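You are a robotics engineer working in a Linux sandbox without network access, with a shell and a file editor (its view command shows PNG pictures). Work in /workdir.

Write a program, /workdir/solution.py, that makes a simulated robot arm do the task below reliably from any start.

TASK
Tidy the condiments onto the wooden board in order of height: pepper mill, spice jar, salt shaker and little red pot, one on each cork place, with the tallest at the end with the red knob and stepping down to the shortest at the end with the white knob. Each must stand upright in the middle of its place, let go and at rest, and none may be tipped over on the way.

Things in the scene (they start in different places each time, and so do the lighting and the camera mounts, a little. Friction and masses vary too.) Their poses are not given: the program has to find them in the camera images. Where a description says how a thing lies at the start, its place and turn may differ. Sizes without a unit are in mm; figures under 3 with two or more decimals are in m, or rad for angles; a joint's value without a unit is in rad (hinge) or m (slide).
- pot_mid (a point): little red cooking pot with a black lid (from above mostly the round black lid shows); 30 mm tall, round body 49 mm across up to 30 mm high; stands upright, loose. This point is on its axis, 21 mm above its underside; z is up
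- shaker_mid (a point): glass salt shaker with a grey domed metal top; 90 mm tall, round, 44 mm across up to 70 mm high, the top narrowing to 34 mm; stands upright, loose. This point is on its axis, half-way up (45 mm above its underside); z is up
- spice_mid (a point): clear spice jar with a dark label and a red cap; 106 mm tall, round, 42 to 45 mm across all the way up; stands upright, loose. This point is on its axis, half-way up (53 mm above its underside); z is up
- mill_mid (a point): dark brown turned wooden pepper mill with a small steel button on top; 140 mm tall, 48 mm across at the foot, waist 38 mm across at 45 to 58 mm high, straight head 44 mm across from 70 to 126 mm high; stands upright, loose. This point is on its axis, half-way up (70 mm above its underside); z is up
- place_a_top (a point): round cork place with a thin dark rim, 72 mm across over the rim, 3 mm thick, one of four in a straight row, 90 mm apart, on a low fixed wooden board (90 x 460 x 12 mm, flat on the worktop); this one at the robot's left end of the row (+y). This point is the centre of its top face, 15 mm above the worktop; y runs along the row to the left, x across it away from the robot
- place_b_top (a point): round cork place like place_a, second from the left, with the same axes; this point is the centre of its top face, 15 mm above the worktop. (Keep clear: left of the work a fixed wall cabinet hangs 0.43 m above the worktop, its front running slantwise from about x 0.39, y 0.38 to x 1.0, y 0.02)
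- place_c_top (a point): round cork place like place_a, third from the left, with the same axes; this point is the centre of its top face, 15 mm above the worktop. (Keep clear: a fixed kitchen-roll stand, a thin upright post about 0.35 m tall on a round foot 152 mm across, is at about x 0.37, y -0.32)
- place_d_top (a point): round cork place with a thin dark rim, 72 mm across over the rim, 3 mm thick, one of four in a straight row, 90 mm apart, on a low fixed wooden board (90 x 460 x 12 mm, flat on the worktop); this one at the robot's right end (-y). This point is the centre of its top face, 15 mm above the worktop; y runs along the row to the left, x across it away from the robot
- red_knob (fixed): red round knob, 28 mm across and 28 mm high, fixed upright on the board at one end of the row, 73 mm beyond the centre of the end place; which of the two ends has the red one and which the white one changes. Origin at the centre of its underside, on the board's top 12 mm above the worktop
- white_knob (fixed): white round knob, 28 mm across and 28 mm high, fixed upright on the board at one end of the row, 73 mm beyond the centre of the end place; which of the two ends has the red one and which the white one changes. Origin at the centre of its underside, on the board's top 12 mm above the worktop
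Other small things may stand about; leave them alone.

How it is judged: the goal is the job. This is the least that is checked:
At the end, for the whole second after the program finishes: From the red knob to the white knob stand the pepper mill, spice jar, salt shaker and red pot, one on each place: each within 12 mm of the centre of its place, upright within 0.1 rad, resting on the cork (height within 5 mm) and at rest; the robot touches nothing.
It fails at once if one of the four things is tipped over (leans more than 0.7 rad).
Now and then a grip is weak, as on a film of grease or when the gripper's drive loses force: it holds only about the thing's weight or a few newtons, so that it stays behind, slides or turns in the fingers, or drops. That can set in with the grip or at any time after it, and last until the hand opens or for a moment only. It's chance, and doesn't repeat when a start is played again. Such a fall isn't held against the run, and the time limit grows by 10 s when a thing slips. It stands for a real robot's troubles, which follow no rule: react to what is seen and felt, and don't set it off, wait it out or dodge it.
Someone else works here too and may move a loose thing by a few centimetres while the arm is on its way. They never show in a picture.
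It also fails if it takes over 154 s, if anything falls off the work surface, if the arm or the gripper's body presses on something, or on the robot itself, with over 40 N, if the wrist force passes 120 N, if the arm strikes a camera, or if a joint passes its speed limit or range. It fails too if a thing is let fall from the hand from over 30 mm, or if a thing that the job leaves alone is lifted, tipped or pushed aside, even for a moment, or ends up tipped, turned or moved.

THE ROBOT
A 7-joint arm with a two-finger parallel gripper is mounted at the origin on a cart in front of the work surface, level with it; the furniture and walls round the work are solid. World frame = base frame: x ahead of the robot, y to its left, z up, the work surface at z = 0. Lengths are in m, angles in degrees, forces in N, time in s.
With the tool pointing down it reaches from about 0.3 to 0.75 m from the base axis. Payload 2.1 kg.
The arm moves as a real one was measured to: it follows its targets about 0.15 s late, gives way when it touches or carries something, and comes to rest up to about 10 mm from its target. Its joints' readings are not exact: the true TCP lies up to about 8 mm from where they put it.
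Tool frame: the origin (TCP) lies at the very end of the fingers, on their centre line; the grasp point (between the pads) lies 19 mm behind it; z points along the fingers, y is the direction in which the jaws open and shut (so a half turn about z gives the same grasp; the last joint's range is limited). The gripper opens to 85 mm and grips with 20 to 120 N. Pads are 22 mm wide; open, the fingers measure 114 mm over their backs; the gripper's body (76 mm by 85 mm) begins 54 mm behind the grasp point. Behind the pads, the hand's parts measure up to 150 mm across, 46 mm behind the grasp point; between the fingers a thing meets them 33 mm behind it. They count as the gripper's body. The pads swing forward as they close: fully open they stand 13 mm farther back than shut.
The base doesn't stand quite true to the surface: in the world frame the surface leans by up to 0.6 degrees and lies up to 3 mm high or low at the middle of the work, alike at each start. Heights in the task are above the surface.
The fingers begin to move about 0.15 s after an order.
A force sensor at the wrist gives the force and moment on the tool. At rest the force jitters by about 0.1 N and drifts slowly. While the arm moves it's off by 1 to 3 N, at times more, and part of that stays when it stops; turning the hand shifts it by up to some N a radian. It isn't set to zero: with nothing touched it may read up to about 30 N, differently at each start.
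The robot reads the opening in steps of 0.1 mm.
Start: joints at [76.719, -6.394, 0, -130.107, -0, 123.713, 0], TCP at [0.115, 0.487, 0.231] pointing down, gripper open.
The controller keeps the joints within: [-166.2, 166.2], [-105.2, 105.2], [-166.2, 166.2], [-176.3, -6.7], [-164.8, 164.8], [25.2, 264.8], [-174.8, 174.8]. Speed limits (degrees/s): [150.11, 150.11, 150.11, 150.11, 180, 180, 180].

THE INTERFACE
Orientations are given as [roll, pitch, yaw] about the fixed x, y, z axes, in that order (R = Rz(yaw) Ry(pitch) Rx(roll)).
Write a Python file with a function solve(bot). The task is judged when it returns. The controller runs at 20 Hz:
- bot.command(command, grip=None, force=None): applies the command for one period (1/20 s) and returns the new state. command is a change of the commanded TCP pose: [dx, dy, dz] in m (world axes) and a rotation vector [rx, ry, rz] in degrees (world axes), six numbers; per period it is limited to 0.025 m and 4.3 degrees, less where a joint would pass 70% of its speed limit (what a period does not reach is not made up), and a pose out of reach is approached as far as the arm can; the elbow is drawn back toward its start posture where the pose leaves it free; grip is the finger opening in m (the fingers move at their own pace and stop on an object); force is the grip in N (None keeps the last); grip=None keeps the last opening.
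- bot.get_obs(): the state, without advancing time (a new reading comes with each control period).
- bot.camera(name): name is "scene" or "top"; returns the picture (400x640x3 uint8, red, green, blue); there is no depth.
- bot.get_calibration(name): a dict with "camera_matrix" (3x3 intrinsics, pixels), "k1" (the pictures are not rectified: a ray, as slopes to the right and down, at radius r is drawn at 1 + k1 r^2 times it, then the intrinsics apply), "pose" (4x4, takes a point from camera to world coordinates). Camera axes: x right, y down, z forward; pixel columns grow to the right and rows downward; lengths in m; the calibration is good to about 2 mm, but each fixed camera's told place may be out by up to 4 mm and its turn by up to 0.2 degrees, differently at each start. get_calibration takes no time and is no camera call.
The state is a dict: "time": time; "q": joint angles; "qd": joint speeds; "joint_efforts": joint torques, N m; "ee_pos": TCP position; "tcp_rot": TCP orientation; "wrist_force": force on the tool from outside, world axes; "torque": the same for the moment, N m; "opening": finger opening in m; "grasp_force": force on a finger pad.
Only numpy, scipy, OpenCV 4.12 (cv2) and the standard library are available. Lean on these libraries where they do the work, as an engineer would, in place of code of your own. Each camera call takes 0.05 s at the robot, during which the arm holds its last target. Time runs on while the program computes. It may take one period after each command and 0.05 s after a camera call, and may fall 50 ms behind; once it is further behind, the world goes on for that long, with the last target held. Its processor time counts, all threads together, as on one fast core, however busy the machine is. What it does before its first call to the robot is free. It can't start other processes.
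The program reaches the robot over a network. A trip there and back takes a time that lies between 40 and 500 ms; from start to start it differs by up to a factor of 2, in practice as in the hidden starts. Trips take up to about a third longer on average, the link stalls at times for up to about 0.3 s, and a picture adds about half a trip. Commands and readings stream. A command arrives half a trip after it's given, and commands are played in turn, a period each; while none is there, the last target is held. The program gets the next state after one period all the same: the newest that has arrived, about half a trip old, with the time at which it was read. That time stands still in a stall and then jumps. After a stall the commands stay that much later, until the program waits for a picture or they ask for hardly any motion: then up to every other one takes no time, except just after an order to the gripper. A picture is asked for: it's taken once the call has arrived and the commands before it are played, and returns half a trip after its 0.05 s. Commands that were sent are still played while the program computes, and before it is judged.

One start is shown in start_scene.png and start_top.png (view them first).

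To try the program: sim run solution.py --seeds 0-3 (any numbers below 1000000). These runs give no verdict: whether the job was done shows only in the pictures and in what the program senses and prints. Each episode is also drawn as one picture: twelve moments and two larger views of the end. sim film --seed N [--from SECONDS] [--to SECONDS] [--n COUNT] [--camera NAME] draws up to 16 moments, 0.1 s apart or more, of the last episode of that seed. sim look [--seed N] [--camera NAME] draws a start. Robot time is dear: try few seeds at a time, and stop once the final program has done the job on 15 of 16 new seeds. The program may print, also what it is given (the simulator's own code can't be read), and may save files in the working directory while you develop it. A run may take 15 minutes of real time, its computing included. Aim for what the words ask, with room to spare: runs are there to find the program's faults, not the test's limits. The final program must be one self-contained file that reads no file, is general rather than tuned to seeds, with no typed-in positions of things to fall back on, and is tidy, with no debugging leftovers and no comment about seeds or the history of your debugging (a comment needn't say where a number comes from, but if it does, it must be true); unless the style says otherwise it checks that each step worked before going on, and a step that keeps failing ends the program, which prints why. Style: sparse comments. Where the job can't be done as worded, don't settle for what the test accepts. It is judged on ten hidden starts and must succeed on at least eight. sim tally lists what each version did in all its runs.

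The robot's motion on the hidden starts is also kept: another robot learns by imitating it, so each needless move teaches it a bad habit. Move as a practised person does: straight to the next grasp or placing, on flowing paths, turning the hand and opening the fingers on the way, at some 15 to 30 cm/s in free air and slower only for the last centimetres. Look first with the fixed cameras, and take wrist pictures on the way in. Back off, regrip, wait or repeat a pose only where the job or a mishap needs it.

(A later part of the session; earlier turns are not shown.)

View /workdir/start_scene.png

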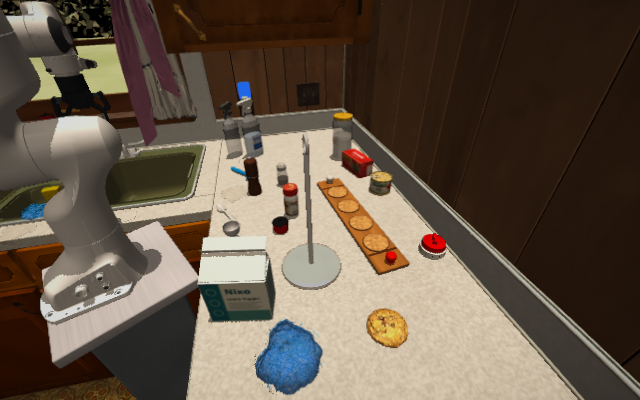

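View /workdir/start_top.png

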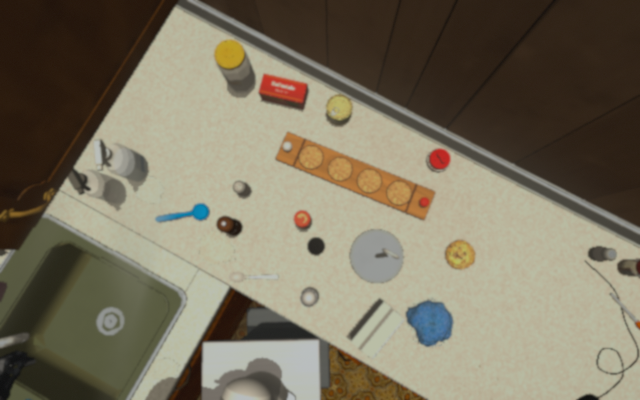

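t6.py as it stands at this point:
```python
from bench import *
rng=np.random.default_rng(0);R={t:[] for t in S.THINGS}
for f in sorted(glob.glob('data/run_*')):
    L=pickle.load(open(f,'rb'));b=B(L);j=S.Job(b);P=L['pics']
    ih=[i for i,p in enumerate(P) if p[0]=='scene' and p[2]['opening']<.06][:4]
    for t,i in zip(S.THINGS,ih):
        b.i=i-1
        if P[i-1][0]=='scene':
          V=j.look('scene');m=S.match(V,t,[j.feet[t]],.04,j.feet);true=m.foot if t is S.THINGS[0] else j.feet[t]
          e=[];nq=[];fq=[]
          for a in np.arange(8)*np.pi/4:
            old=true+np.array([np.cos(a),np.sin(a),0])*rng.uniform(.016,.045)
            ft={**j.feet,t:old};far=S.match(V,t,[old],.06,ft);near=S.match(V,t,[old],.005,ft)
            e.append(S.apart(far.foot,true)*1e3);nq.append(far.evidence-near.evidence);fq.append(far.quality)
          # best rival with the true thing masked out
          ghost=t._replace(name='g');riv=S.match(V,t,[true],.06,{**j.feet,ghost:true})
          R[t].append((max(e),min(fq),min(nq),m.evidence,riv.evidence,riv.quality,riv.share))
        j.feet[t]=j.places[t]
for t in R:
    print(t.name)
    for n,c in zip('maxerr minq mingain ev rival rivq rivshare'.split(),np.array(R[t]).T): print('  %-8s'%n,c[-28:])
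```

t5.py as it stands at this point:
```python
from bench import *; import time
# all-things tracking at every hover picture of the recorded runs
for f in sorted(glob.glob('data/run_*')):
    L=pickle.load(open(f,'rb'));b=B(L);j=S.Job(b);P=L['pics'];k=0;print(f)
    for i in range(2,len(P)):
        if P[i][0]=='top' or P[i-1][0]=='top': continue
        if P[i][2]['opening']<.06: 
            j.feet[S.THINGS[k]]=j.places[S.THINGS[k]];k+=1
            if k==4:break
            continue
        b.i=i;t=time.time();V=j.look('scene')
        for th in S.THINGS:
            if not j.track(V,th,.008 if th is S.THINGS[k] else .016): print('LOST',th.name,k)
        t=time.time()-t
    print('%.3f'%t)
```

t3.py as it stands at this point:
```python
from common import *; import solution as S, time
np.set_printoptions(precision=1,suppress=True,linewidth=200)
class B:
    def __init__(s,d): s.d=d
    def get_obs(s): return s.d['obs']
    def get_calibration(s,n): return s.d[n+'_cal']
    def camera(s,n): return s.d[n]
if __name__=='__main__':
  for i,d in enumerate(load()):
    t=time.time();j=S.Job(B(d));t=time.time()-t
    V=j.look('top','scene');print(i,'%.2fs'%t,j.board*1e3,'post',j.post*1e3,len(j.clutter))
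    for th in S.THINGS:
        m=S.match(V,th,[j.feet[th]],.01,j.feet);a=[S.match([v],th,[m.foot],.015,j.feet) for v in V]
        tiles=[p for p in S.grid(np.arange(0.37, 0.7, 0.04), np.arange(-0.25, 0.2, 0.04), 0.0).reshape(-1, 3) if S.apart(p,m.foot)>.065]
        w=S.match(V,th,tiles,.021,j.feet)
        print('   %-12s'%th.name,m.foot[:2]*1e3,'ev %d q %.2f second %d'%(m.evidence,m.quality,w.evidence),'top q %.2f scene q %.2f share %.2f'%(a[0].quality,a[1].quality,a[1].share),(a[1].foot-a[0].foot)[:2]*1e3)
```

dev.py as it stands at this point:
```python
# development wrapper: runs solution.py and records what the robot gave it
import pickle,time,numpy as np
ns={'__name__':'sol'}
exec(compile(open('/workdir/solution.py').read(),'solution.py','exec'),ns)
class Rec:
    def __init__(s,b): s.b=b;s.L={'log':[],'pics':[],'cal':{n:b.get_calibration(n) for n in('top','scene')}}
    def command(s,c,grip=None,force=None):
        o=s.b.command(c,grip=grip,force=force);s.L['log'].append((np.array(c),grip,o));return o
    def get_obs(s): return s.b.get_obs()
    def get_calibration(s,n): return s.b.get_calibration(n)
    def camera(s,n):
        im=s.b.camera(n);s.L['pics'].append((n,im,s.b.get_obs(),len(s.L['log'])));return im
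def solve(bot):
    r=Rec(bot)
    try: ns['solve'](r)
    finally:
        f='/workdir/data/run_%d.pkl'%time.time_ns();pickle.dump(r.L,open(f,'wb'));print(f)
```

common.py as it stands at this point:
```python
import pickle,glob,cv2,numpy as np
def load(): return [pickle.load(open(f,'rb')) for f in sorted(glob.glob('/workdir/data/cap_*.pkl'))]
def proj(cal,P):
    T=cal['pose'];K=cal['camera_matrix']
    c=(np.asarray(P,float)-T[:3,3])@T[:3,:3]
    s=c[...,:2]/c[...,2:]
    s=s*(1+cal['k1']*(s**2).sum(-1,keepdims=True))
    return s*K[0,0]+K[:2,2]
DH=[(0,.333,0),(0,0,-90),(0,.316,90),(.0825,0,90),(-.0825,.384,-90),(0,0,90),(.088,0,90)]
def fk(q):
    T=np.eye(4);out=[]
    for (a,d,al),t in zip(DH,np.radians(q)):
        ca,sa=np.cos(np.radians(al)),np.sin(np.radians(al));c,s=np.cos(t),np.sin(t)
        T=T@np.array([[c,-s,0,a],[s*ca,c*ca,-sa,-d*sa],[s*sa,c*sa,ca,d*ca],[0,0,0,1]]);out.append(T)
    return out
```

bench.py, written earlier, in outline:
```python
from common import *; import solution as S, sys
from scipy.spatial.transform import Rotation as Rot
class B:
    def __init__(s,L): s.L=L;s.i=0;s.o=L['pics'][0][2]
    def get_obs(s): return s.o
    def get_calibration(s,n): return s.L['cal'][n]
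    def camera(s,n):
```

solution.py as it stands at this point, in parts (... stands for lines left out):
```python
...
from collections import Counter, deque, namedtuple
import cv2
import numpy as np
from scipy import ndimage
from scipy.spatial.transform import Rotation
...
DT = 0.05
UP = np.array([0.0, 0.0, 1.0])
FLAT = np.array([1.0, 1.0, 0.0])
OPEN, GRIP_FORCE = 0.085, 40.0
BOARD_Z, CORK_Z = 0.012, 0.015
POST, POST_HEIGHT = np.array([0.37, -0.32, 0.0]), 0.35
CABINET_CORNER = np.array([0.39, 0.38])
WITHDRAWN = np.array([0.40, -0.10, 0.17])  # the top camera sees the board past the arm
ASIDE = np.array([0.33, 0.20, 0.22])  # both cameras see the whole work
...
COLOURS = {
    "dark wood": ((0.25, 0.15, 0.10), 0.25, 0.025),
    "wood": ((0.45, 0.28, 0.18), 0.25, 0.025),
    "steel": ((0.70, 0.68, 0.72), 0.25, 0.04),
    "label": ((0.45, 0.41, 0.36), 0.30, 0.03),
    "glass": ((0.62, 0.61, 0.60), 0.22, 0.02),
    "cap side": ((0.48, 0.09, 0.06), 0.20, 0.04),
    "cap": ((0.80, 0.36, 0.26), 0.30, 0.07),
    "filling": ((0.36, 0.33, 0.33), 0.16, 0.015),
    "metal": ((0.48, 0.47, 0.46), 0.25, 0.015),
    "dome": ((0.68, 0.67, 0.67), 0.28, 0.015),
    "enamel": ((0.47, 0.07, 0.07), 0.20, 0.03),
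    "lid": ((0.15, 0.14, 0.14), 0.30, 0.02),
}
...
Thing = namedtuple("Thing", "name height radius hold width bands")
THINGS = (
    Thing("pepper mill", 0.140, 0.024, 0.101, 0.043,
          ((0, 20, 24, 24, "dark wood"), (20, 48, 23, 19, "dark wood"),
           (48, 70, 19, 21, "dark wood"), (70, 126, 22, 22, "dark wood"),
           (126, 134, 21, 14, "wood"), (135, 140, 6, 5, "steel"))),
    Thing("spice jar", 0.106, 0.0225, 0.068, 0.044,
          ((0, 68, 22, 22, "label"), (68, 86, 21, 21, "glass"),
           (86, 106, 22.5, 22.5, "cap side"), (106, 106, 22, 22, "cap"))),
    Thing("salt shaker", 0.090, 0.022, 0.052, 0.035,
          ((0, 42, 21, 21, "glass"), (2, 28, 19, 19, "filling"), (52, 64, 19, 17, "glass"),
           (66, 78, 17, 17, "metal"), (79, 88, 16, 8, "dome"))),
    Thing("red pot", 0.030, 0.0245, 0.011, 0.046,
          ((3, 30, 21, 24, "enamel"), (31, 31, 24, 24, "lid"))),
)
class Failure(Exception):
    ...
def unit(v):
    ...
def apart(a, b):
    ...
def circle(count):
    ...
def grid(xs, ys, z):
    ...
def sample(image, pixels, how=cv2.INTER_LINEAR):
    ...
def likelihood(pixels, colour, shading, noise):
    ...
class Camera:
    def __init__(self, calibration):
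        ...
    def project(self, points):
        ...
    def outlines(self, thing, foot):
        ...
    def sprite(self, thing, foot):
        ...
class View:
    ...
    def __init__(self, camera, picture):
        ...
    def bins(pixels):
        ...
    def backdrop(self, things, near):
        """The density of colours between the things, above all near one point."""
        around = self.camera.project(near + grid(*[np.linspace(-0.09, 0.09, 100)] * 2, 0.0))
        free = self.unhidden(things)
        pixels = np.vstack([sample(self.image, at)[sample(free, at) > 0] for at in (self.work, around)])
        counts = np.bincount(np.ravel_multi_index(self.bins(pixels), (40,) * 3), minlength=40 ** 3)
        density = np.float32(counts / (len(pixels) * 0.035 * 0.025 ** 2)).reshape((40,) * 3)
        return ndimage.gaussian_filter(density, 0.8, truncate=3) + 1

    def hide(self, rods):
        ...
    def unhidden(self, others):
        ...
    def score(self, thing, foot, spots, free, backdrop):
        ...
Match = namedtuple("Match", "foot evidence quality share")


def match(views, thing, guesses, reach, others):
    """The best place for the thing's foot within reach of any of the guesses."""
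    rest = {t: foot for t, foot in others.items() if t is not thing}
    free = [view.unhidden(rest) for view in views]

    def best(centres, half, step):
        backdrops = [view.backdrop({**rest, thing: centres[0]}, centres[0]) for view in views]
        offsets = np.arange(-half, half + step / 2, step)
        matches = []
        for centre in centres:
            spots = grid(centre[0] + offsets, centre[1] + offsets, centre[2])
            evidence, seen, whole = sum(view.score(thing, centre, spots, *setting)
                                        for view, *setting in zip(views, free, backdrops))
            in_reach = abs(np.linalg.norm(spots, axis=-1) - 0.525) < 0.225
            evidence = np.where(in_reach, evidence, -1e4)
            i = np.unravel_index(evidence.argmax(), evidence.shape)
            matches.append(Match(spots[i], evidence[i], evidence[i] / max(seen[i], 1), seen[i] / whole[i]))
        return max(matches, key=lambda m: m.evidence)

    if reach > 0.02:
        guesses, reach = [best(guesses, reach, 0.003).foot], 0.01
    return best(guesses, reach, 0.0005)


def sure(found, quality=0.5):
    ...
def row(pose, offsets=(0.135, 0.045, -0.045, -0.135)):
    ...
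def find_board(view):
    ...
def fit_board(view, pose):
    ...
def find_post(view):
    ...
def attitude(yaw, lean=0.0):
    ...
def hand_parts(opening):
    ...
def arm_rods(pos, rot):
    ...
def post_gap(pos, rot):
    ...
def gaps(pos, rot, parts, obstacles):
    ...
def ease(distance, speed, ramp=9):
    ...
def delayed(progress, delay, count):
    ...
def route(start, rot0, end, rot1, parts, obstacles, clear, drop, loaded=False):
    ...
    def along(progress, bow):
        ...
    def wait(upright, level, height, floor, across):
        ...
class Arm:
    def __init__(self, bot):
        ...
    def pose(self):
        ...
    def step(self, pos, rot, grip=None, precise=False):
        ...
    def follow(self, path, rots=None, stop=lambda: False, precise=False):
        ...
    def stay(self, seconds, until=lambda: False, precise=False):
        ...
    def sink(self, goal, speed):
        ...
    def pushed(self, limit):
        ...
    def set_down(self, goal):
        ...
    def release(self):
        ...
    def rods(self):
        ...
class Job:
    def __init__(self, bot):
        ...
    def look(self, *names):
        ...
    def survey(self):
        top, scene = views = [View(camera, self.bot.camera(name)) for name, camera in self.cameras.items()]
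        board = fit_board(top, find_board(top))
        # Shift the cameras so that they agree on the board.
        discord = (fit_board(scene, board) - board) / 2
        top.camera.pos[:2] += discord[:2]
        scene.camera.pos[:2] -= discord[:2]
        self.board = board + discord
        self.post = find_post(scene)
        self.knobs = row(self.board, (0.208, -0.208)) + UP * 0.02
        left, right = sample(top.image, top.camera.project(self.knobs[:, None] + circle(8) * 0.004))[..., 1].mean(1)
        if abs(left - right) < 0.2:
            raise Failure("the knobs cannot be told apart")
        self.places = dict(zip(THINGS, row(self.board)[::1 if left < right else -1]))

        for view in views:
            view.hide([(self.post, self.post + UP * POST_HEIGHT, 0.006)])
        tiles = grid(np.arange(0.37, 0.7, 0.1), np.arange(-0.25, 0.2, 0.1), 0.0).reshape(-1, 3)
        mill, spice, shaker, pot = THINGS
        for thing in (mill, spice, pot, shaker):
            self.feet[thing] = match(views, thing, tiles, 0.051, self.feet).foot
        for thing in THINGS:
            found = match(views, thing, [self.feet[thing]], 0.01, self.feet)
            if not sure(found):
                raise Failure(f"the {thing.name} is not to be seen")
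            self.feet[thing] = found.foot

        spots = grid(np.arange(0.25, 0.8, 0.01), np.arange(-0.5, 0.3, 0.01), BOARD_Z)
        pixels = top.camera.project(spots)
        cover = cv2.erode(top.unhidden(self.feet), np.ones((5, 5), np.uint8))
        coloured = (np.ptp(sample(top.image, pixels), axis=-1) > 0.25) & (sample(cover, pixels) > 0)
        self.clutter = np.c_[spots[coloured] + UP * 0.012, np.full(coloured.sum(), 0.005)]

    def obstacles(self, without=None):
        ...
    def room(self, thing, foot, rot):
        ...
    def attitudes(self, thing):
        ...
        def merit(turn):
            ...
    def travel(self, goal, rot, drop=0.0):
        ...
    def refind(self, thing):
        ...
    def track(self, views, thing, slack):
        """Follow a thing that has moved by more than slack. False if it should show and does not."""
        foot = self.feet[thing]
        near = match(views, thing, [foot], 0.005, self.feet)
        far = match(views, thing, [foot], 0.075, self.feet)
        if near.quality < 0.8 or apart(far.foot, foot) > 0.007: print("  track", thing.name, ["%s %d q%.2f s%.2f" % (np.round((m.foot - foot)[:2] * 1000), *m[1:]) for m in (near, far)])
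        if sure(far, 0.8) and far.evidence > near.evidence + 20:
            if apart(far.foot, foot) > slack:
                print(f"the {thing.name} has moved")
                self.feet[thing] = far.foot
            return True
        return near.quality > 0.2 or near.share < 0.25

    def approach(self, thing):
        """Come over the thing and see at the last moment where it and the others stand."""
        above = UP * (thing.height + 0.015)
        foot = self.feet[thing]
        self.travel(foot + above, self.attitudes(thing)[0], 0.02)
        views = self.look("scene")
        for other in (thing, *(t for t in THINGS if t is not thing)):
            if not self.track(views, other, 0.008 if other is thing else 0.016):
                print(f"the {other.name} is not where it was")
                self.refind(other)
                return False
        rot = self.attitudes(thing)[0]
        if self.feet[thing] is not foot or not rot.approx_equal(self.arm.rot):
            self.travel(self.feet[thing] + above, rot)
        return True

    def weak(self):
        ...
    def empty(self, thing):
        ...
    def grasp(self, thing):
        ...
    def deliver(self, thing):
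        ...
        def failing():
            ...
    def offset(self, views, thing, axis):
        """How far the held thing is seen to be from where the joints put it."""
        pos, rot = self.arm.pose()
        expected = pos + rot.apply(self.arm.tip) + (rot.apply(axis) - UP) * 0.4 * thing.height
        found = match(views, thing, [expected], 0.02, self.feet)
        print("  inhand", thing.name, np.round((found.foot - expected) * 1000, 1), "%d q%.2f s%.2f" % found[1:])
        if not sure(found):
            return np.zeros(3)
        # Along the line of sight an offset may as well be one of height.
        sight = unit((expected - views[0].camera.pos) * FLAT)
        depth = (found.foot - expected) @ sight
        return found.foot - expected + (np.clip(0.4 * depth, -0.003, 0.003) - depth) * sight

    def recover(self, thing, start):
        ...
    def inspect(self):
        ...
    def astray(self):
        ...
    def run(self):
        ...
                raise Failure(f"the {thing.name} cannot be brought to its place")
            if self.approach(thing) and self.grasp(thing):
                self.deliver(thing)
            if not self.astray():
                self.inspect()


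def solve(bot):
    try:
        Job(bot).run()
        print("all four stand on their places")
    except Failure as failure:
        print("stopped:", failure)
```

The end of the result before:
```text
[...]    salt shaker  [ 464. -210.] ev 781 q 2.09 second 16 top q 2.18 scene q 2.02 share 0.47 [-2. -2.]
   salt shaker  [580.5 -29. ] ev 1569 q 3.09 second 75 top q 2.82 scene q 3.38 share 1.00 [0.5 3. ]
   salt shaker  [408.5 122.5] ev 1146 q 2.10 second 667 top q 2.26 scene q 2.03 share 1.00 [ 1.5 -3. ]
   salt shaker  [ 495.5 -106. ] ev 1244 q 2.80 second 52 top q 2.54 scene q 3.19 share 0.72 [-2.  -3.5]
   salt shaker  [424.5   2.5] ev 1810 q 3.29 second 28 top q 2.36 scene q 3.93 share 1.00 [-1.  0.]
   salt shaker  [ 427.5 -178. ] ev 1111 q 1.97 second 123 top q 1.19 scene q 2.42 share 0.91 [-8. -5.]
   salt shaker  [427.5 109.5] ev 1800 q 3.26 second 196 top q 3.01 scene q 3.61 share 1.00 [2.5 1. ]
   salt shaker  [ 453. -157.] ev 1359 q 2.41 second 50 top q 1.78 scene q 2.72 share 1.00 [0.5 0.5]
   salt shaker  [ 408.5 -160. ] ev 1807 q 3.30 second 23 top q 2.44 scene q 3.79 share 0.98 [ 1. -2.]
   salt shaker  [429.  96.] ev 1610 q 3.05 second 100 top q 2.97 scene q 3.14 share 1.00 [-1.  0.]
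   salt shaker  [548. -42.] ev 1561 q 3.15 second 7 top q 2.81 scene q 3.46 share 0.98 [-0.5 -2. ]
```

```bash
cd /workdir; python3 - <<'E'
s=open('solution.py').read()
def rep(a,b):
    global s
    assert s.count(a)==1,(a,s.count(a)); s=s.replace(a,b)
rep('''        free = self.unhidden(things)
        pixels = np.vstack(''','''        free = self.unhidden(things)
        pixels = np.vstack(''')
rep('''    def best(centres, half, step):
        backdrops = [view.backdrop({**rest, thing: centres[0]}, centres[0]) for view in views]
''','''    def best(centres, half, step, shape):
        backdrops = [view.backdrop({**rest, shape: centres[0]}, centres[0]) for view in views]
''')
rep('''        guesses, reach = [best(guesses, reach, 0.003).foot], 0.01
    return best(guesses, reach, 0.0005)''','''        # Wherever it stands, the thing itself must not be learnt as backdrop.
        wide = 1000 * (reach + thing.radius / 2)
        anywhere = thing._replace(bands=((0, 1000 * thing.height, wide, wide, None),))
        guesses, reach = [best(guesses, reach, 0.003, anywhere).foot], 0.01
    return best(guesses, reach, 0.0005, thing)''')
a=s.index('        near = match(views, thing, [foot], 0.005');b=s.index('    def approach(')
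s=s[:a]+'''        found = match(views, thing, [foot], 0.06, self.feet)
        if sure(found, 0.1) and apart(found.foot, foot) < slack:
            return True
        there = match(views, thing, [foot], 0.005, self.feet)
        hidden = there.share < 0.3
        print("  track", thing.name, ["%s %d q%.2f s%.2f" % (np.round((m.foot - foot)[:2] * 1000), *m[1:]) for m in (there, found)])
        if sure(found, 1.5 if hidden else 0.15) and found.evidence > there.evidence + 20:
            print(f"the {thing.name} has moved")
            self.feet[thing] = found.foot
            return True
        return hidden or there.quality > -0.4

'''+s[b:]
rep("        if not sure(found):\n            return np.zeros(3)","        if not sure(found, 0.1):\n            return np.zeros(3)")
open('solution.py','w').write(s)
E
python3 t6.py | grep -v riv; python3 t5.py | grep -v data/;  python3 t3.py > o.txt;  grep -v post o.txt | awk '{for(i=1;i<=NF;i++) if($i=="q"){print $1,$2,$(i+1);break}}' | sort -k3 -n | head -5
```

```text
pepper mill
  maxerr   [1.  1.6 0.8 1.3 0.7 0.7 1.1 1.6 1.1 0.6 0.8 1.1]
  minq     [4.  4.1 4.  4.1 4.3 4.  3.5 4.  4.3 4.  4.4 4.1]
  mingain  [1582.6 2068.8 1485.6  840.5 2002.6  832.1 1530.2  181.9  554.8 2146.7  368.5 2239.6]
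  ev       [2167.8 2099.7 2599.8 2035.1 2638.6 1763.1 1775.7 1808.3 1834.8 2853.  2274.  2312.4]
spice jar
  maxerr   [1.8 1.2 1.4 1.2 2.9 1.4 1.2 1.7 3.9 3.9 2.1 2.6]
  minq     [1.7 1.3 1.9 1.9 1.9 1.9 1.1 1.7 1.3 1.7 1.6 1.6]
  mingain  [275.5 665.9 910.2 444.4 575.1 600.  181.1 335.  147.4 293.4 330.5 150.8]
  ev       [ 973.2  824.6  830.   824.4  802.6 1127.1  430.   754.6  576.   721.7  769.   585.8]
salt shaker
  maxerr   [2.5 7.9 3.9 5.6 4.4 4.8 3.7 0.9 0.9 4.3 2.4 4.8]
  minq     [1.2 1.2 0.3 1.4 3.  1.8 0.3 3.2 0.2 1.9 2.1 0.6]
  mingain  [119.5 143.3 134.3  21.6 375.6 184.5  62.9 697.3  68.9 222.1 403.  144.7]
  ev       [315.6 346.1  81.8 336.1 931.7 545.5  94.8 880.3  37.8 519.3 595.1 227.5]
red pot
  maxerr   [0.7 4.5 1.5 0.8 2.7 1.5 1.2 1.2 2.4 2.5 2.7 1.2]
  minq     [3.4 4.5 3.7 3.5 4.9 4.8 3.3 3.2 3.6 3.2 3.2 4.7]
  mingain  [353.5 317.2 500.5 858.8 536.3 622.1 409.6 566.4 818.5 571.6 266.4 509.6]
  ev       [368.6 526.2 582.3 843.8 762.1 799.4 598.  657.  710.6 609.8 531.3 769.3]
  track salt shaker ['[4. 2.] 215 q3.81 s0.22', '[4. 2.] 213 q3.76 s0.23']
0.065
0.064
  track pepper mill ['[-5.  5.] -304 q-0.60 s0.71', '[-13.  21.] 2580 q4.06 s0.90']
the pepper mill has moved
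  track salt shaker ['[-5. -4.] 9 q2.13 s0.02', '[-26. -34.] 12 q2.61 s0.02']
  track salt shaker ['[-3. -4.] 24 q3.65 s0.03', '[-1. -1.] 24 q3.66 s0.03']
0.064
  track pepper mill ['[ 5. -5.] -196 q-0.38 s1.00', '[18. -7.] 2088 q4.16 s0.99']
the pepper mill has moved
0.065
0.066
  track red pot ['[-2. -1.] 73 q3.75 s0.12', '[-2. -0.] 73 q3.75 s0.12']
0.066
  track red pot ['[-5.  2.] 0 q0.77 s0.00', '[-20.  -4.] -15 q-0.61 s0.14']
  track red pot ['[3. 5.] 1 q1.90 s0.00', '[ 8. 13.] 2 q2.66 s0.00']
0.064
0.066
  track salt shaker ['[-1. -1.] 16 q0.09 s0.47', '[-0. -1.] 16 q0.09 s0.47']
0.065
  track pepper mill ['[-5.  5.] 28 q0.05 s0.82', '[-19. -11.] 2878 q4.04 s0.89']
the pepper mill has moved
  track spice jar ['[-4. -5.] 71 q1.49 s0.11', '[ -6. -12.] 80 q1.71 s0.11']
0.064
0.066
  track pepper mill ['[5. 5.] 2023 q3.51 s1.00', '[ 9. 14.] 2328 q4.16 s1.00']
the pepper mill has moved
0.066
spice jar 1.70
spice jar 1.78
spice jar 1.81
spice jar 1.89
spice jar 1.92
```

```bash
cd /workdir; sed -i 's/0.008 if other is thing else 0.016/0.01 if other is thing else 0.016/' solution.py; mkdir -p old; mv data/run_* old/; (sim run dev.py --seeds 7-8; sim run dev.py --seeds 12-17) | grep -vE "drawn|printed|pkl" | tee r2.txt; python3 bench.py
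```

```text
seed 7: ran (33.44 s, 0.37 s of it while the program computed)
  peaks (forces smoothed over 0.04 s; joint_speed as a share of its limit): {'wrist_N': 7.56, 'joint_speed': 0.4}
      track red pot ['[-5.  2.] 0 q0.66 s0.00', '[-17.  -4.] -10 q-0.60 s0.09']
      inhand pepper mill [ 4.5 12.5  0. ] 647 q1.17 s0.75
      touch True [-0.8  5.8  0.1] 0.043092000000000005
      track red pot ['[3. 5.] 1 q1.91 s0.00', '[ 8. 13.] 2 q2.66 s0.00']
      inhand spice jar [-5.5  2.   0. ] 230 q0.62 s0.72
      touch True [-2.1  1.6  2.2] 0.043624
      inhand salt shaker [-2.5  4.   0. ] 293 q1.31 s0.73
      touch True [-3.9  1.5  1.8] 0.033649000000000005
      inhand red pot [-9.   0.5  0. ] 199 q2.15 s0.64
      touch True [-1.6  1.1  2.7] 0.045486000000000006
      final pepper mill [4.5 1.5 0. ] 1444 q3.70 s1.00
      final spice jar [0. 2. 0.] 774 q2.32 s1.00
      final salt shaker [-1.   2.5  0. ] 632 q2.63 s1.00
      final red pot [1.5 2.  0. ] 1131 q4.55 s1.00
    all four stand on their places
seed 8: ran (35.05 s, 0.45 s of it while the program computed)
  peaks (forces smoothed over 0.04 s; joint_speed as a share of its limit): {'wrist_N': 8.52, 'joint_speed': 0.42}; upsets: ['mill was moved 16 mm at 3.7 s']
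      track pepper mill ['[5. 5.] 2019 q3.51 s1.00', '[10. 14.] 2323 q4.15 s1.00']
    the pepper mill has moved
      inhand pepper mill [-0.5  7.5  0. ] 1383 q1.93 s0.87
      touch True [-1.8  3.8  1.1] 0.042959000000000004
      inhand spice jar [0. 7. 0.] 360 q0.97 s0.64
      touch True [-3.6  3.9 -1.9] 0.043624
      inhand salt shaker [-2.   4.5  0. ] 326 q1.34 s0.73
      touch True [-2.   2.8  1.8] 0.03325
      inhand red pot [-5.5  2.5  0. ] 406 q3.92 s0.63
      touch True [-5.1  1.9  2.1] 0.045619
      final pepper mill [4. 1. 0.] 1317 q3.40 s1.00
      final spice jar [-1.  3.  0.] 598 q1.85 s1.00
      final salt shaker [2.  0.5 0. ] 311 q1.36 s1.00
      final red pot [-1.  4.  0.] 945 q4.00 s1.00
    all four stand on their places
2 run
seed 12: ran (32.48 s, 0.38 s of it while the program computed)
  peaks (forces smoothed over 0.04 s; joint_speed as a share of its limit): {'wrist_N': 7.74, 'joint_speed': 0.48}
      inhand pepper mill [-3.   5.5  0. ] 1273 q3.24 s0.79
      touch True [-3.8  3.7  2.2] 0.042826
      track pepper mill ['[-5. -5.] 0 q0.03 s0.00', '[ -8. -22.] 5 q2.17 s0.00']
      track red pot ['[ 2. -5.] 0 q0.27 s0.00', '[34. 70.] 58 q1.95 s0.22']
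      inhand spice jar [-6.  -0.5  0. ] 559 q2.09 s0.57
      touch True [-3.1  1.9  2. ] 0.043757000000000004
      inhand salt shaker [-2.5  8.   0. ] 686 q2.86 s0.66
      touch True [-3.   2.1  0.5] 0.033117
      inhand red pot [-2.   8.5  0. ] 530 q3.19 s0.64
      touch True [-2.9  1.9 -1. ] 0.045752
      final pepper mill [1.5 4.5 0. ] 1241 q3.14 s1.00
      final spice jar [-2.  1.  0.] 655 q2.05 s1.00
      final salt shaker [1.  1.5 0. ] 539 q2.48 s1.00
      final red pot [2. 5. 0.] 957 q4.10 s1.00
    all four stand on their places
seed 13: ran (36.47 s, 0.53 s of it while the program computed)
  peaks (forces smoothed over 0.04 s; joint_speed as a share of its limit): {'wrist_N': 8.96, 'joint_speed': 0.39}; upsets: ['mill was moved 32 mm at 3.4 s']
      track pepper mill ['[-2. -5.] 401 q0.81 s1.00', '[-16. -25.] 2168 q4.17 s1.00']
    the pepper mill has moved
      inhand pepper mill [-1.5  3.   0. ] 2107 q3.50 s0.80
      touch True [-2.8  5.2  0.1] 0.042959000000000004
      inhand spice jar [-4.5  5.   0. ] 687 q1.73 s0.74
      touch True [-2.8  2.3  1.3] 0.043624
      inhand salt shaker [-0.5  3.5  0. ] 439 q1.87 s0.75
      touch True [-3.8  1.3  2. ] 0.033649000000000005
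      inhand red pot [-11.  -4.   0.] 243 q2.41 s0.67
      touch True [-1.2  0.7  3.7] 0.045752
      final pepper mill [1.5 4.  0. ] 1000 q2.70 s1.00
      final spice jar [1.5 2.5 0. ] 639 q1.97 s1.00
      final salt shaker [-1.5  2.   0. ] 509 q2.18 s1.00
      final red pot [1.5 1.5 0. ] 951 q3.90 s1.00
    all four stand on their places
seed 14: ran (33.76 s, 0.45 s of it while the program computed)
  peaks (forces smoothed over 0.04 s; joint_speed as a share of its limit): {'wrist_N': 10.06, 'joint_speed': 0.42}
      inhand pepper mill [-7.5 -0.5  0. ] 971 q2.26 s0.82
      touch True [-4.5  1.6  5.5] 0.042427
      inhand spice jar [-6.  6.  0.] 404 q1.35 s0.61
      touch True [-2.9  1.6  1. ] 0.043624
      inhand salt shaker [-4.5  2.   0. ] 217 q0.79 s0.71
      touch True [-2.6  1.4  1.6] 0.033915
      inhand red pot [-8.5  6.   0. ] 564 q3.06 s0.66
      touch True [-1.6  2.6  0.3] 0.045353000000000004
      final pepper mill [-5.  5.  0.] 1138 q2.84 s1.00
      final spice jar [2.  6.5 0. ] 680 q2.03 s1.00
      final salt shaker [ 2. -3.  0.] 369 q1.59 s1.00
      final red pot [4.5 4.  0. ] 1094 q4.43 s1.00
    all four stand on their places
seed 15: ran (33.49 s, 0.45 s of it while the program computed)
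  peaks (forces smoothed over 0.04 s; joint_speed as a share of its limit): {'wrist_N': 8.24, 'joint_speed': 0.42}
      inhand pepper mill [1.5 7.5 0. ] 1536 q2.14 s0.85
      touch True [-2.2  5.7 -0.8] 0.043092000000000005
      inhand spice jar [-7.5  1.5  0. ] 752 q2.24 s0.57
      touch True [-2.6  0.6  2.2] 0.043624
      inhand salt shaker [0.  5.5 0. ] 426 q2.35 s0.54
      touch True [-2.1  2.8  1.7] 0.034181
      inhand red pot [-7.5  4.   0. ] 301 q3.45 s0.55
      touch True [-1.7  1.   3.5] 0.045619
      final pepper mill [4. 2. 0.] 982 q2.53 s1.00
      final spice jar [1.5 2.  0. ] 575 q1.71 s1.00
      final salt shaker [2. 2. 0.] 509 q2.11 s1.00
      final red pot [1.5 1.5 0. ] 808 q3.31 s1.00
    all four stand on their places
seed 16: ran (34.07 s, 0.42 s of it while the program computed)
  peaks (forces smoothed over 0.04 s; joint_speed as a share of its limit): {'wrist_N': 7.15, 'joint_speed': 0.39}; upsets: ['mill was moved 20 mm at 3.2 s']
      track pepper mill ['[ 5. -5.] -327 q-0.68 s0.94', '[22. -1.] 1555 q3.87 s0.81']
    the pepper mill has moved
      inhand pepper mill [-2.5  0.   0. ] 921 q2.23 s0.85
      touch True [-2.   3.3  2.4] 0.042826
      inhand spice jar [-3.  4.  0.] 368 q1.35 s0.59
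      touch True [-5.3  3.6 -0.3] 0.043624
      inhand salt shaker [-4.  5.  0.] 258 q1.04 s0.68
      touch True [-1.5  1.1  2.5] 0.032984
      inhand red pot [-4.   5.5  0. ] 563 q3.15 s0.68
      touch True [-4.2  4.5  0.9] 0.045619
      final pepper mill [-2.5  2.   0. ] 1174 q2.97 s1.00
      final spice jar [-1.5  4.5  0. ] 784 q2.38 s1.00
      final salt shaker [ 1.  -1.5  0. ] 571 q2.52 s1.00
      final red pot [1.5 5.  0. ] 1051 q4.43 s1.00
    all four stand on their places
seed 17: ran (34.68 s, 0.34 s of it while the program computed)
  peaks (forces smoothed over 0.04 s; joint_speed as a share of its limit): {'wrist_N': 8.76, 'joint_speed': 0.41}
      inhand pepper mill [ 4.5 12.   0. ] 944 q1.23 s0.80
      touch True [-0.3  6.2  0.4] 0.042826
      inhand spice jar [-4.  6.  0.] 444 q1.00 s0.67
      touch True [-2.4  2.2  1. ] 0.043757000000000004
      inhand salt shaker [-1.5  6.   0. ] 612 q2.43 s0.68
      touch True [-1.9  1.7  1.6] 0.033516000000000004
      inhand red pot [-6.  10.5  0. ] 242 q2.63 s0.51
      touch True [-2.   1.3  0.9] 0.045752
      final pepper mill [4.5 4.  0. ] 1089 q2.59 s1.00
      final spice jar [0.5 3.  0. ] 798 q2.30 s1.00
      final salt shaker [-1.   1.5  0. ] 487 q2.04 s1.00
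      final red pot [ 1.  -1.5  0. ] 979 q4.00 s1.00
    all four stand on their places
6 run
pepper mill
   true lat    m -2.4 sd 2.7 [-1.6 -1.4 -8.8 -2.4  0.   0.4 -3.7 -1.5]
   true along  m  2.5 sd 3.0 [ 4.7  4.  -2.2  3.7  1.8  4.2  6.2 -2.7]
   true z      m -1.3 sd 1.8 [-0.1 -1.  -5.3 -2.  -0.   1.  -0.3 -2.4]
   err lat     m -3.3 sd 3.1 [-6.1 -5.4  4.  -3.8 -3.8 -6.  -4.4 -0.9]
   err along   m  0.8 sd 2.9 [ 6.9 -0.7 -2.9 -1.1 -0.2  0.8  3.6  0.2]
   q inhand    m  2.2 sd 0.8 [1.1 1.7 2.6 3.2 3.5 2.1 1.2 2.1]
   q final     m  2.7 sd 0.5 [3.5 3.3 2.2 3.1 2.4 2.3 1.9 2.9]
   q hover     m  3.7 sd 0.6 [3.5 4.2 3.3 2.5 4.2 4.  4.2 3.9]
   final lat   m -1.5 sd 2.8 [ 1.4  1.4 -7.5 -1.8 -1.9  0.6 -0.8 -3.5]
   final along m  3.2 sd 2.4 [ 4.5  3.9 -0.7  4.4  3.3  4.4  6.4 -0.8]
spice jar
   true lat    m -5.0 sd 1.7 [-4.6 -4.3 -8.7 -3.1 -4.3 -4.8 -6.7 -3.5]
   true along  m  2.4 sd 2.2 [ 0.8  3.1  6.4 -1.7  2.6  1.8  2.9  3.5]
   true z      m -0.9 sd 1.3 [-2.1  2.  -0.9 -1.9 -1.2 -2.2 -0.8  0.4]
   err lat     m -1.3 sd 1.0 [-0.4 -1.3  0.2 -0.9 -3.2 -1.6 -0.6 -2.2]
   err along   m -3.2 sd 2.7 [-3.7  1.9 -7.1 -3.4 -2.  -7.  -1.9 -2.4]
   q inhand    m  1.4 sd 0.5 [0.6 1.  1.3 2.1 1.7 2.2 1.  1.4]
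   q final     m  2.0 sd 0.2 [2.3 1.8 1.9 2.  1.9 1.6 2.1 2.2]
   q hover     m  1.6 sd 0.3 [1.1 1.7 1.6 2.2 1.3 2.  1.8 1.4]
   final lat   m -2.2 sd 1.3 [-1.5 -3.4 -3.2 -2.1 -0.5 -0.7 -2.1 -4.4]
   final along m  2.1 sd 1.7 [ 1.3  1.3  6.  -0.6  2.5  2.4  2.2  1.9]
salt shaker
   true lat    m -2.4 sd 2.1 [-3.9 -0.5  1.4 -4.7 -2.4 -1.2 -4.9 -3. ]
   true along  m  2.2 sd 1.6 [ 3.7  2.  -0.7  3.7  2.6  3.9  1.7  0.4]
   true z      m -1.6 sd 0.5 [-1.8 -1.7 -1.5 -0.5 -1.9 -1.7 -1.4 -2.5]
   err lat     m -3.3 sd 1.4 [-1.8 -3.9 -6.1 -3.2 -2.2 -3.5 -1.4 -4.1]
   err along   m -0.6 sd 1.0 [-2.5 -0.9 -1.8  0.3 -0.2 -0.1  0.8 -0.4]
   q inhand    m  1.7 sd 0.7 [1.3 1.4 0.8 2.9 1.7 2.4 2.4 1. ]
   q final     m  2.1 sd 0.4 [2.6 1.4 1.6 2.5 2.1 2.  2.  2.5]
   q hover     m  1.1 sd 0.8 [0.3 0.5 0.3 2.4 1.1 2.2 1.7 0.6]
   final lat   m -0.2 sd 2.0 [-2.6  0.9  3.2 -0.4 -2.5 -0.3 -1.8  1.8]
   final along m  0.9 sd 1.2 [ 1.7  1.8 -0.8  1.8  0.4  2.8  0.2 -0.2]
red pot
   true lat    m -6.3 sd 1.2 [-5.4 -5.7 -7.3 -6.9 -3.9 -6.7 -8.  -6.4]
   true along  m  2.7 sd 2.5 [ 0.   3.4  3.9  6.4 -0.7  1.2  1.2  5.8]
   true z      m -1.6 sd 1.6 [-2.7 -2.2 -0.2  1.1 -3.4 -3.5 -0.8 -0.9]
   err lat     m -1.5 sd 1.3 [-0.6  0.1 -2.2 -1.2 -1.9 -1.3 -4.2 -0.4]
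   err along   m -5.0 sd 3.1 [-6.  -5.7 -6.8 -2.9 -9.9 -4.2  1.4 -5.8]
   q inhand    m  3.0 sd 0.5 [2.2 3.9 3.  3.1 2.3 3.6 2.9 3.1]
   q final     m  4.0 sd 0.3 [4.4 3.9 4.2 4.  3.9 3.3 4.  4.1]
   q hover     m  3.7 sd 0.8 [3.3 4.8 4.6 2.  3.3 4.  3.8 4. ]
   final lat   m -1.2 sd 2.0 [-0.3 -3.9 -0.2 -2.2  0.1 -0.1  1.8 -4.5]
   final along m  3.1 sd 1.9 [ 2.5  2.4  5.7  4.4  2.1  2.1 -0.2  5.7]
```

```bash
cd /workdir; python3 - <<'E'
s=open('solution.py').read()
a='''        if sure(found, 1.5 if hidden else 0.15) and found.evidence > there.evidence + 20:'''
assert a in s
s=s.replace(a,'''        plain = found.quality > 1.5 and found.share > 0.6
        if (plain if hidden else sure(found, 0.15)) and found.evidence > there.evidence + 20:''')
open('solution.py','w').write(s)
from common import *
np.set_printoptions(precision=3,suppress=True)
import solution as S
from bench import B
for f in sorted(glob.glob('data/run_*')):
    L=pickle.load(open(f,'rb'));j=S.Job(B(L));p=L['pics'][2][2];mid=j.feet[S.THINGS[0]]+[0,0,.07]
    print(f[-10:],'look at %.2f'%p['time'],' '.join('%.1f:%d'%(o['time'],np.linalg.norm(o['ee_pos']-mid)*1e3) for _,_,o in L['log'][::3] if p['time']-1.3<o['time']<p['time']+.1), j.feet[S.THINGS[0]])
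E
cat dev.py | sed 's/^def solve(bot):/def solve0(bot):/' > fault.py; cat >> fault.py <<'E'
class Fault(Rec):
    n=0;k=None
    def command(s,c,grip=None,force=None):
        if grip==0: s.n+=1;s.k=0;s.z=0;s.mode=s.plan.get(s.n);s.top=0;s.opened=False
        if grip is not None and grip>0: s.k=None
        if s.k is not None:
            s.k+=1;s.z+=c[2];s.top=max(s.top,s.z)
            if s.mode=='behind' and s.k>8:
                if s.z>.0005 and s.z<.048: grip=s.b.get_obs()['opening']*0+s.w+.001
                elif s.z>=.048: grip=0.;s.mode=None
            if s.mode=='drop' and s.top>.04 and s.z<s.top-.016: grip=.06;s.opened=True
        o=dict(Rec.command(s,c,grip,force))
        if s.k is not None:
            if s.z<.0005: s.w=o['opening']
            if s.mode=='weak' and s.z>.02: s.opened=True
            if s.mode=='weak' and s.opened: o['grasp_force']=6.
            if s.mode=='behind' and s.z>.0005: o['grasp_force']=40.
        return o
def solve(bot):
    r=Fault(bot);r.plan={1:'weak',3:'behind',5:'drop'}
    J=ns['Job'];off=J.offset;cnt=[0]
    def bad(self,views,thing,axis):
        o=off(self,views,thing,axis)
        if thing.name=='red pot' and not cnt[0]: cnt[0]=1;return o+[.01,.01,0]
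        return o
    J.offset=bad
    try: ns['solve'](r)
    finally: pickle.dump(r.L,open('/workdir/data/fault_%d.pkl'%time.time_ns(),'wb'))
E
sim run fault.py --seeds 18-19
```

```text
183653.pkl look at 4.33 3.0:308 3.2:279 3.3:246 3.5:217 3.6:193 3.8:164 3.9:128 [ 0.5 -0.1  0. ]
634407.pkl look at 4.03 2.8:295 3.0:257 3.1:230 3.3:204 3.4:180 3.6:151 [ 0.4 -0.1  0. ]
064887.pkl look at 4.26 3.0:287 3.2:257 3.3:230 3.5:204 3.6:180 3.8:149 3.9:114 [ 0.4 -0.1  0. ]
703112.pkl look at 3.60 2.4:262 2.5:232 2.6:207 2.7:198 3.0:164 3.1:151 3.7:82 [0.4 0.1 0. ]
876176.pkl look at 4.18 3.0:290 3.1:260 3.3:230 3.4:204 3.6:180 3.7:148 3.9:113 [ 0.5 -0.   0. ]
086391.pkl look at 3.96 2.7:310 2.8:279 3.0:249 3.1:218 3.3:193 3.4:168 3.6:134 3.7:99 4.0:81 [ 0.6 -0.   0. ]
965083.pkl look at 3.36 2.1:301 2.2:268 2.4:237 2.5:210 2.7:190 2.8:165 3.0:130 3.1:97 [0.4 0.1 0. ]
299344.pkl look at 3.92 2.7:288 2.9:256 3.0:230 3.2:205 3.3:180 3.5:149 3.6:112 [ 0.5 -0.   0. ]
seed 18: ran (57.14 s, 0.52 s of it while the program computed)
  peaks (forces smoothed over 0.04 s; joint_speed as a share of its limit): {'wrist_N': 8.17, 'joint_speed': 0.42}; upsets: ['mill was moved 35 mm at 3.8 s']
  printed:
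      track pepper mill ['[ 5. -5.] -262 q-0.54 s1.00', '[33. 20.] 1744 q3.77 s1.00']
    the pepper mill has moved
    the grip on the pepper mill failed 6.6917 0.042959000000000004 6.0
      touch True [-2.5  1.6  0.3] 0.042959000000000004
      inhand pepper mill [1.5 8.  0. ] 777 q1.51 s0.75
      touch True [-2.2  4.4 -0.7] 0.042693
      inhand spice jar [-6.5  1.5  0. ] 562 q1.64 s0.70
      touch True [-2.9  1.3  2.3] 0.043624
      inhand salt shaker [-4.  5.  0.] 286 q1.31 s0.75
      touch True [-1.6  1.5  2.6] 0.033516000000000004
    the grip on the red pot failed 32.9833 0.046816 13.799345714505762
      touch False [  0.5  -0.3 -10.5] 0.04655
      inhand red pot [-7.5  0.   0. ] 290 q3.50 s0.60
      touch True [0.4 0.1 3. ] 0.045486000000000006
      final pepper mill [-2.5  1.5  0. ] 1435 q3.73 s1.00
      final spice jar [0. 3. 0.] 787 q2.34 s1.00
      final salt shaker [2.  1.5 0. ] 621 q2.58 s1.00
      final red pot [-7. -8.  0.] 1003 q4.24 s1.00
    the grip on the red pot failed 46.7083 0.04655 12.139152536728943
      touch True [-4.2  0.6 -7.3] 0.046949000000000005
      inhand red pot [-4.  3.  0.] 437 q4.57 s0.68
      touch True [-1.9  0.  -0.5] 0.045619
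      final pepper mill [-2.5  1.5  0. ] 1485 q3.86 s1.00
      final spice jar [0. 3. 0.] 777 q2.31 s1.00
      final salt shaker [2.  1.5 0. ] 621 q2.59 s1.00
      final red pot [-0.5 -1.5  0. ] 1024 q4.33 s1.00
    all four stand on their places
seed 19: ran (66.43 s, 0.6 s of it while the program computed)
  peaks (forces smoothed over 0.04 s; joint_speed as a share of its limit): {'wrist_N': 10.19, 'joint_speed': 0.41}
  printed:
    the grip on the pepper mill failed 5.5167 0.042959000000000004 6.0
      touch True [-0.1  0.3  0.7] 0.042959000000000004
      inhand pepper mill [ 0.  10.5  0. ] 1283 q1.78 s0.84
      touch True [-1.3  5.9  0.3] 0.042959000000000004
      inhand spice jar [-6.5  4.5  0. ] 538 q1.48 s0.61
      touch True [-2.6  2.8  1.2] 0.043624
    the grip on the salt shaker failed 25.9417 0.033383 15.082624195395056
      touch True [-1.3 -0.3  5.9] 0.032319
    the grip on the salt shaker failed 32.625 0.040565000000000004 0.0
      refind salt shaker Match(foot=array([ 0.6055, -0.24  ,  0.015 ]), evidence=np.float32(1355.4292), quality=np.float32(2.5689254), share=np.float32(0.9364393))
      inhand salt shaker [-5.5  4.5  0. ] 278 q1.14 s0.72
      touch True [-3.   2.6 -0.2] 0.034181
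      inhand red pot [-12.5   0.    0. ] 228 q2.28 s0.62
      touch True [-1.9  1.3  3.3] 0.045619
      final pepper mill [7. 7. 0.] 1303 q3.43 s1.00
      final spice jar [1.  6.5 0. ] 766 q2.37 s1.00
      final salt shaker [1.5 1.  0. ] 699 q3.04 s1.00
      final red pot [-10.5  -8.    0. ] 1056 q4.54 s1.00
      inhand pepper mill [-1.5  0.5  0. ] 2105 q3.18 s0.77
      touch True [-1.3  0.9 -0.4] 0.044023
      inhand red pot [-6.   6.5  0. ] 325 q3.35 s0.59
      touch True [-2.   2.  -0.3] 0.045752
      final pepper mill [ 1.5 -4.   0. ] 1344 q3.50 s1.00
      final spice jar [1. 6. 0.] 764 q2.36 s1.00
      final salt shaker [1. 1. 0.] 701 q3.04 s1.00
      final red pot [-1.5  1.5  0. ] 985 q4.23 s1.00
    all four stand on their places
seed 18 drawn, picture: /workdir/pics/film_45_18.png
seed 19 drawn, picture: /workdir/pics/film_45_19.png
2 run
```

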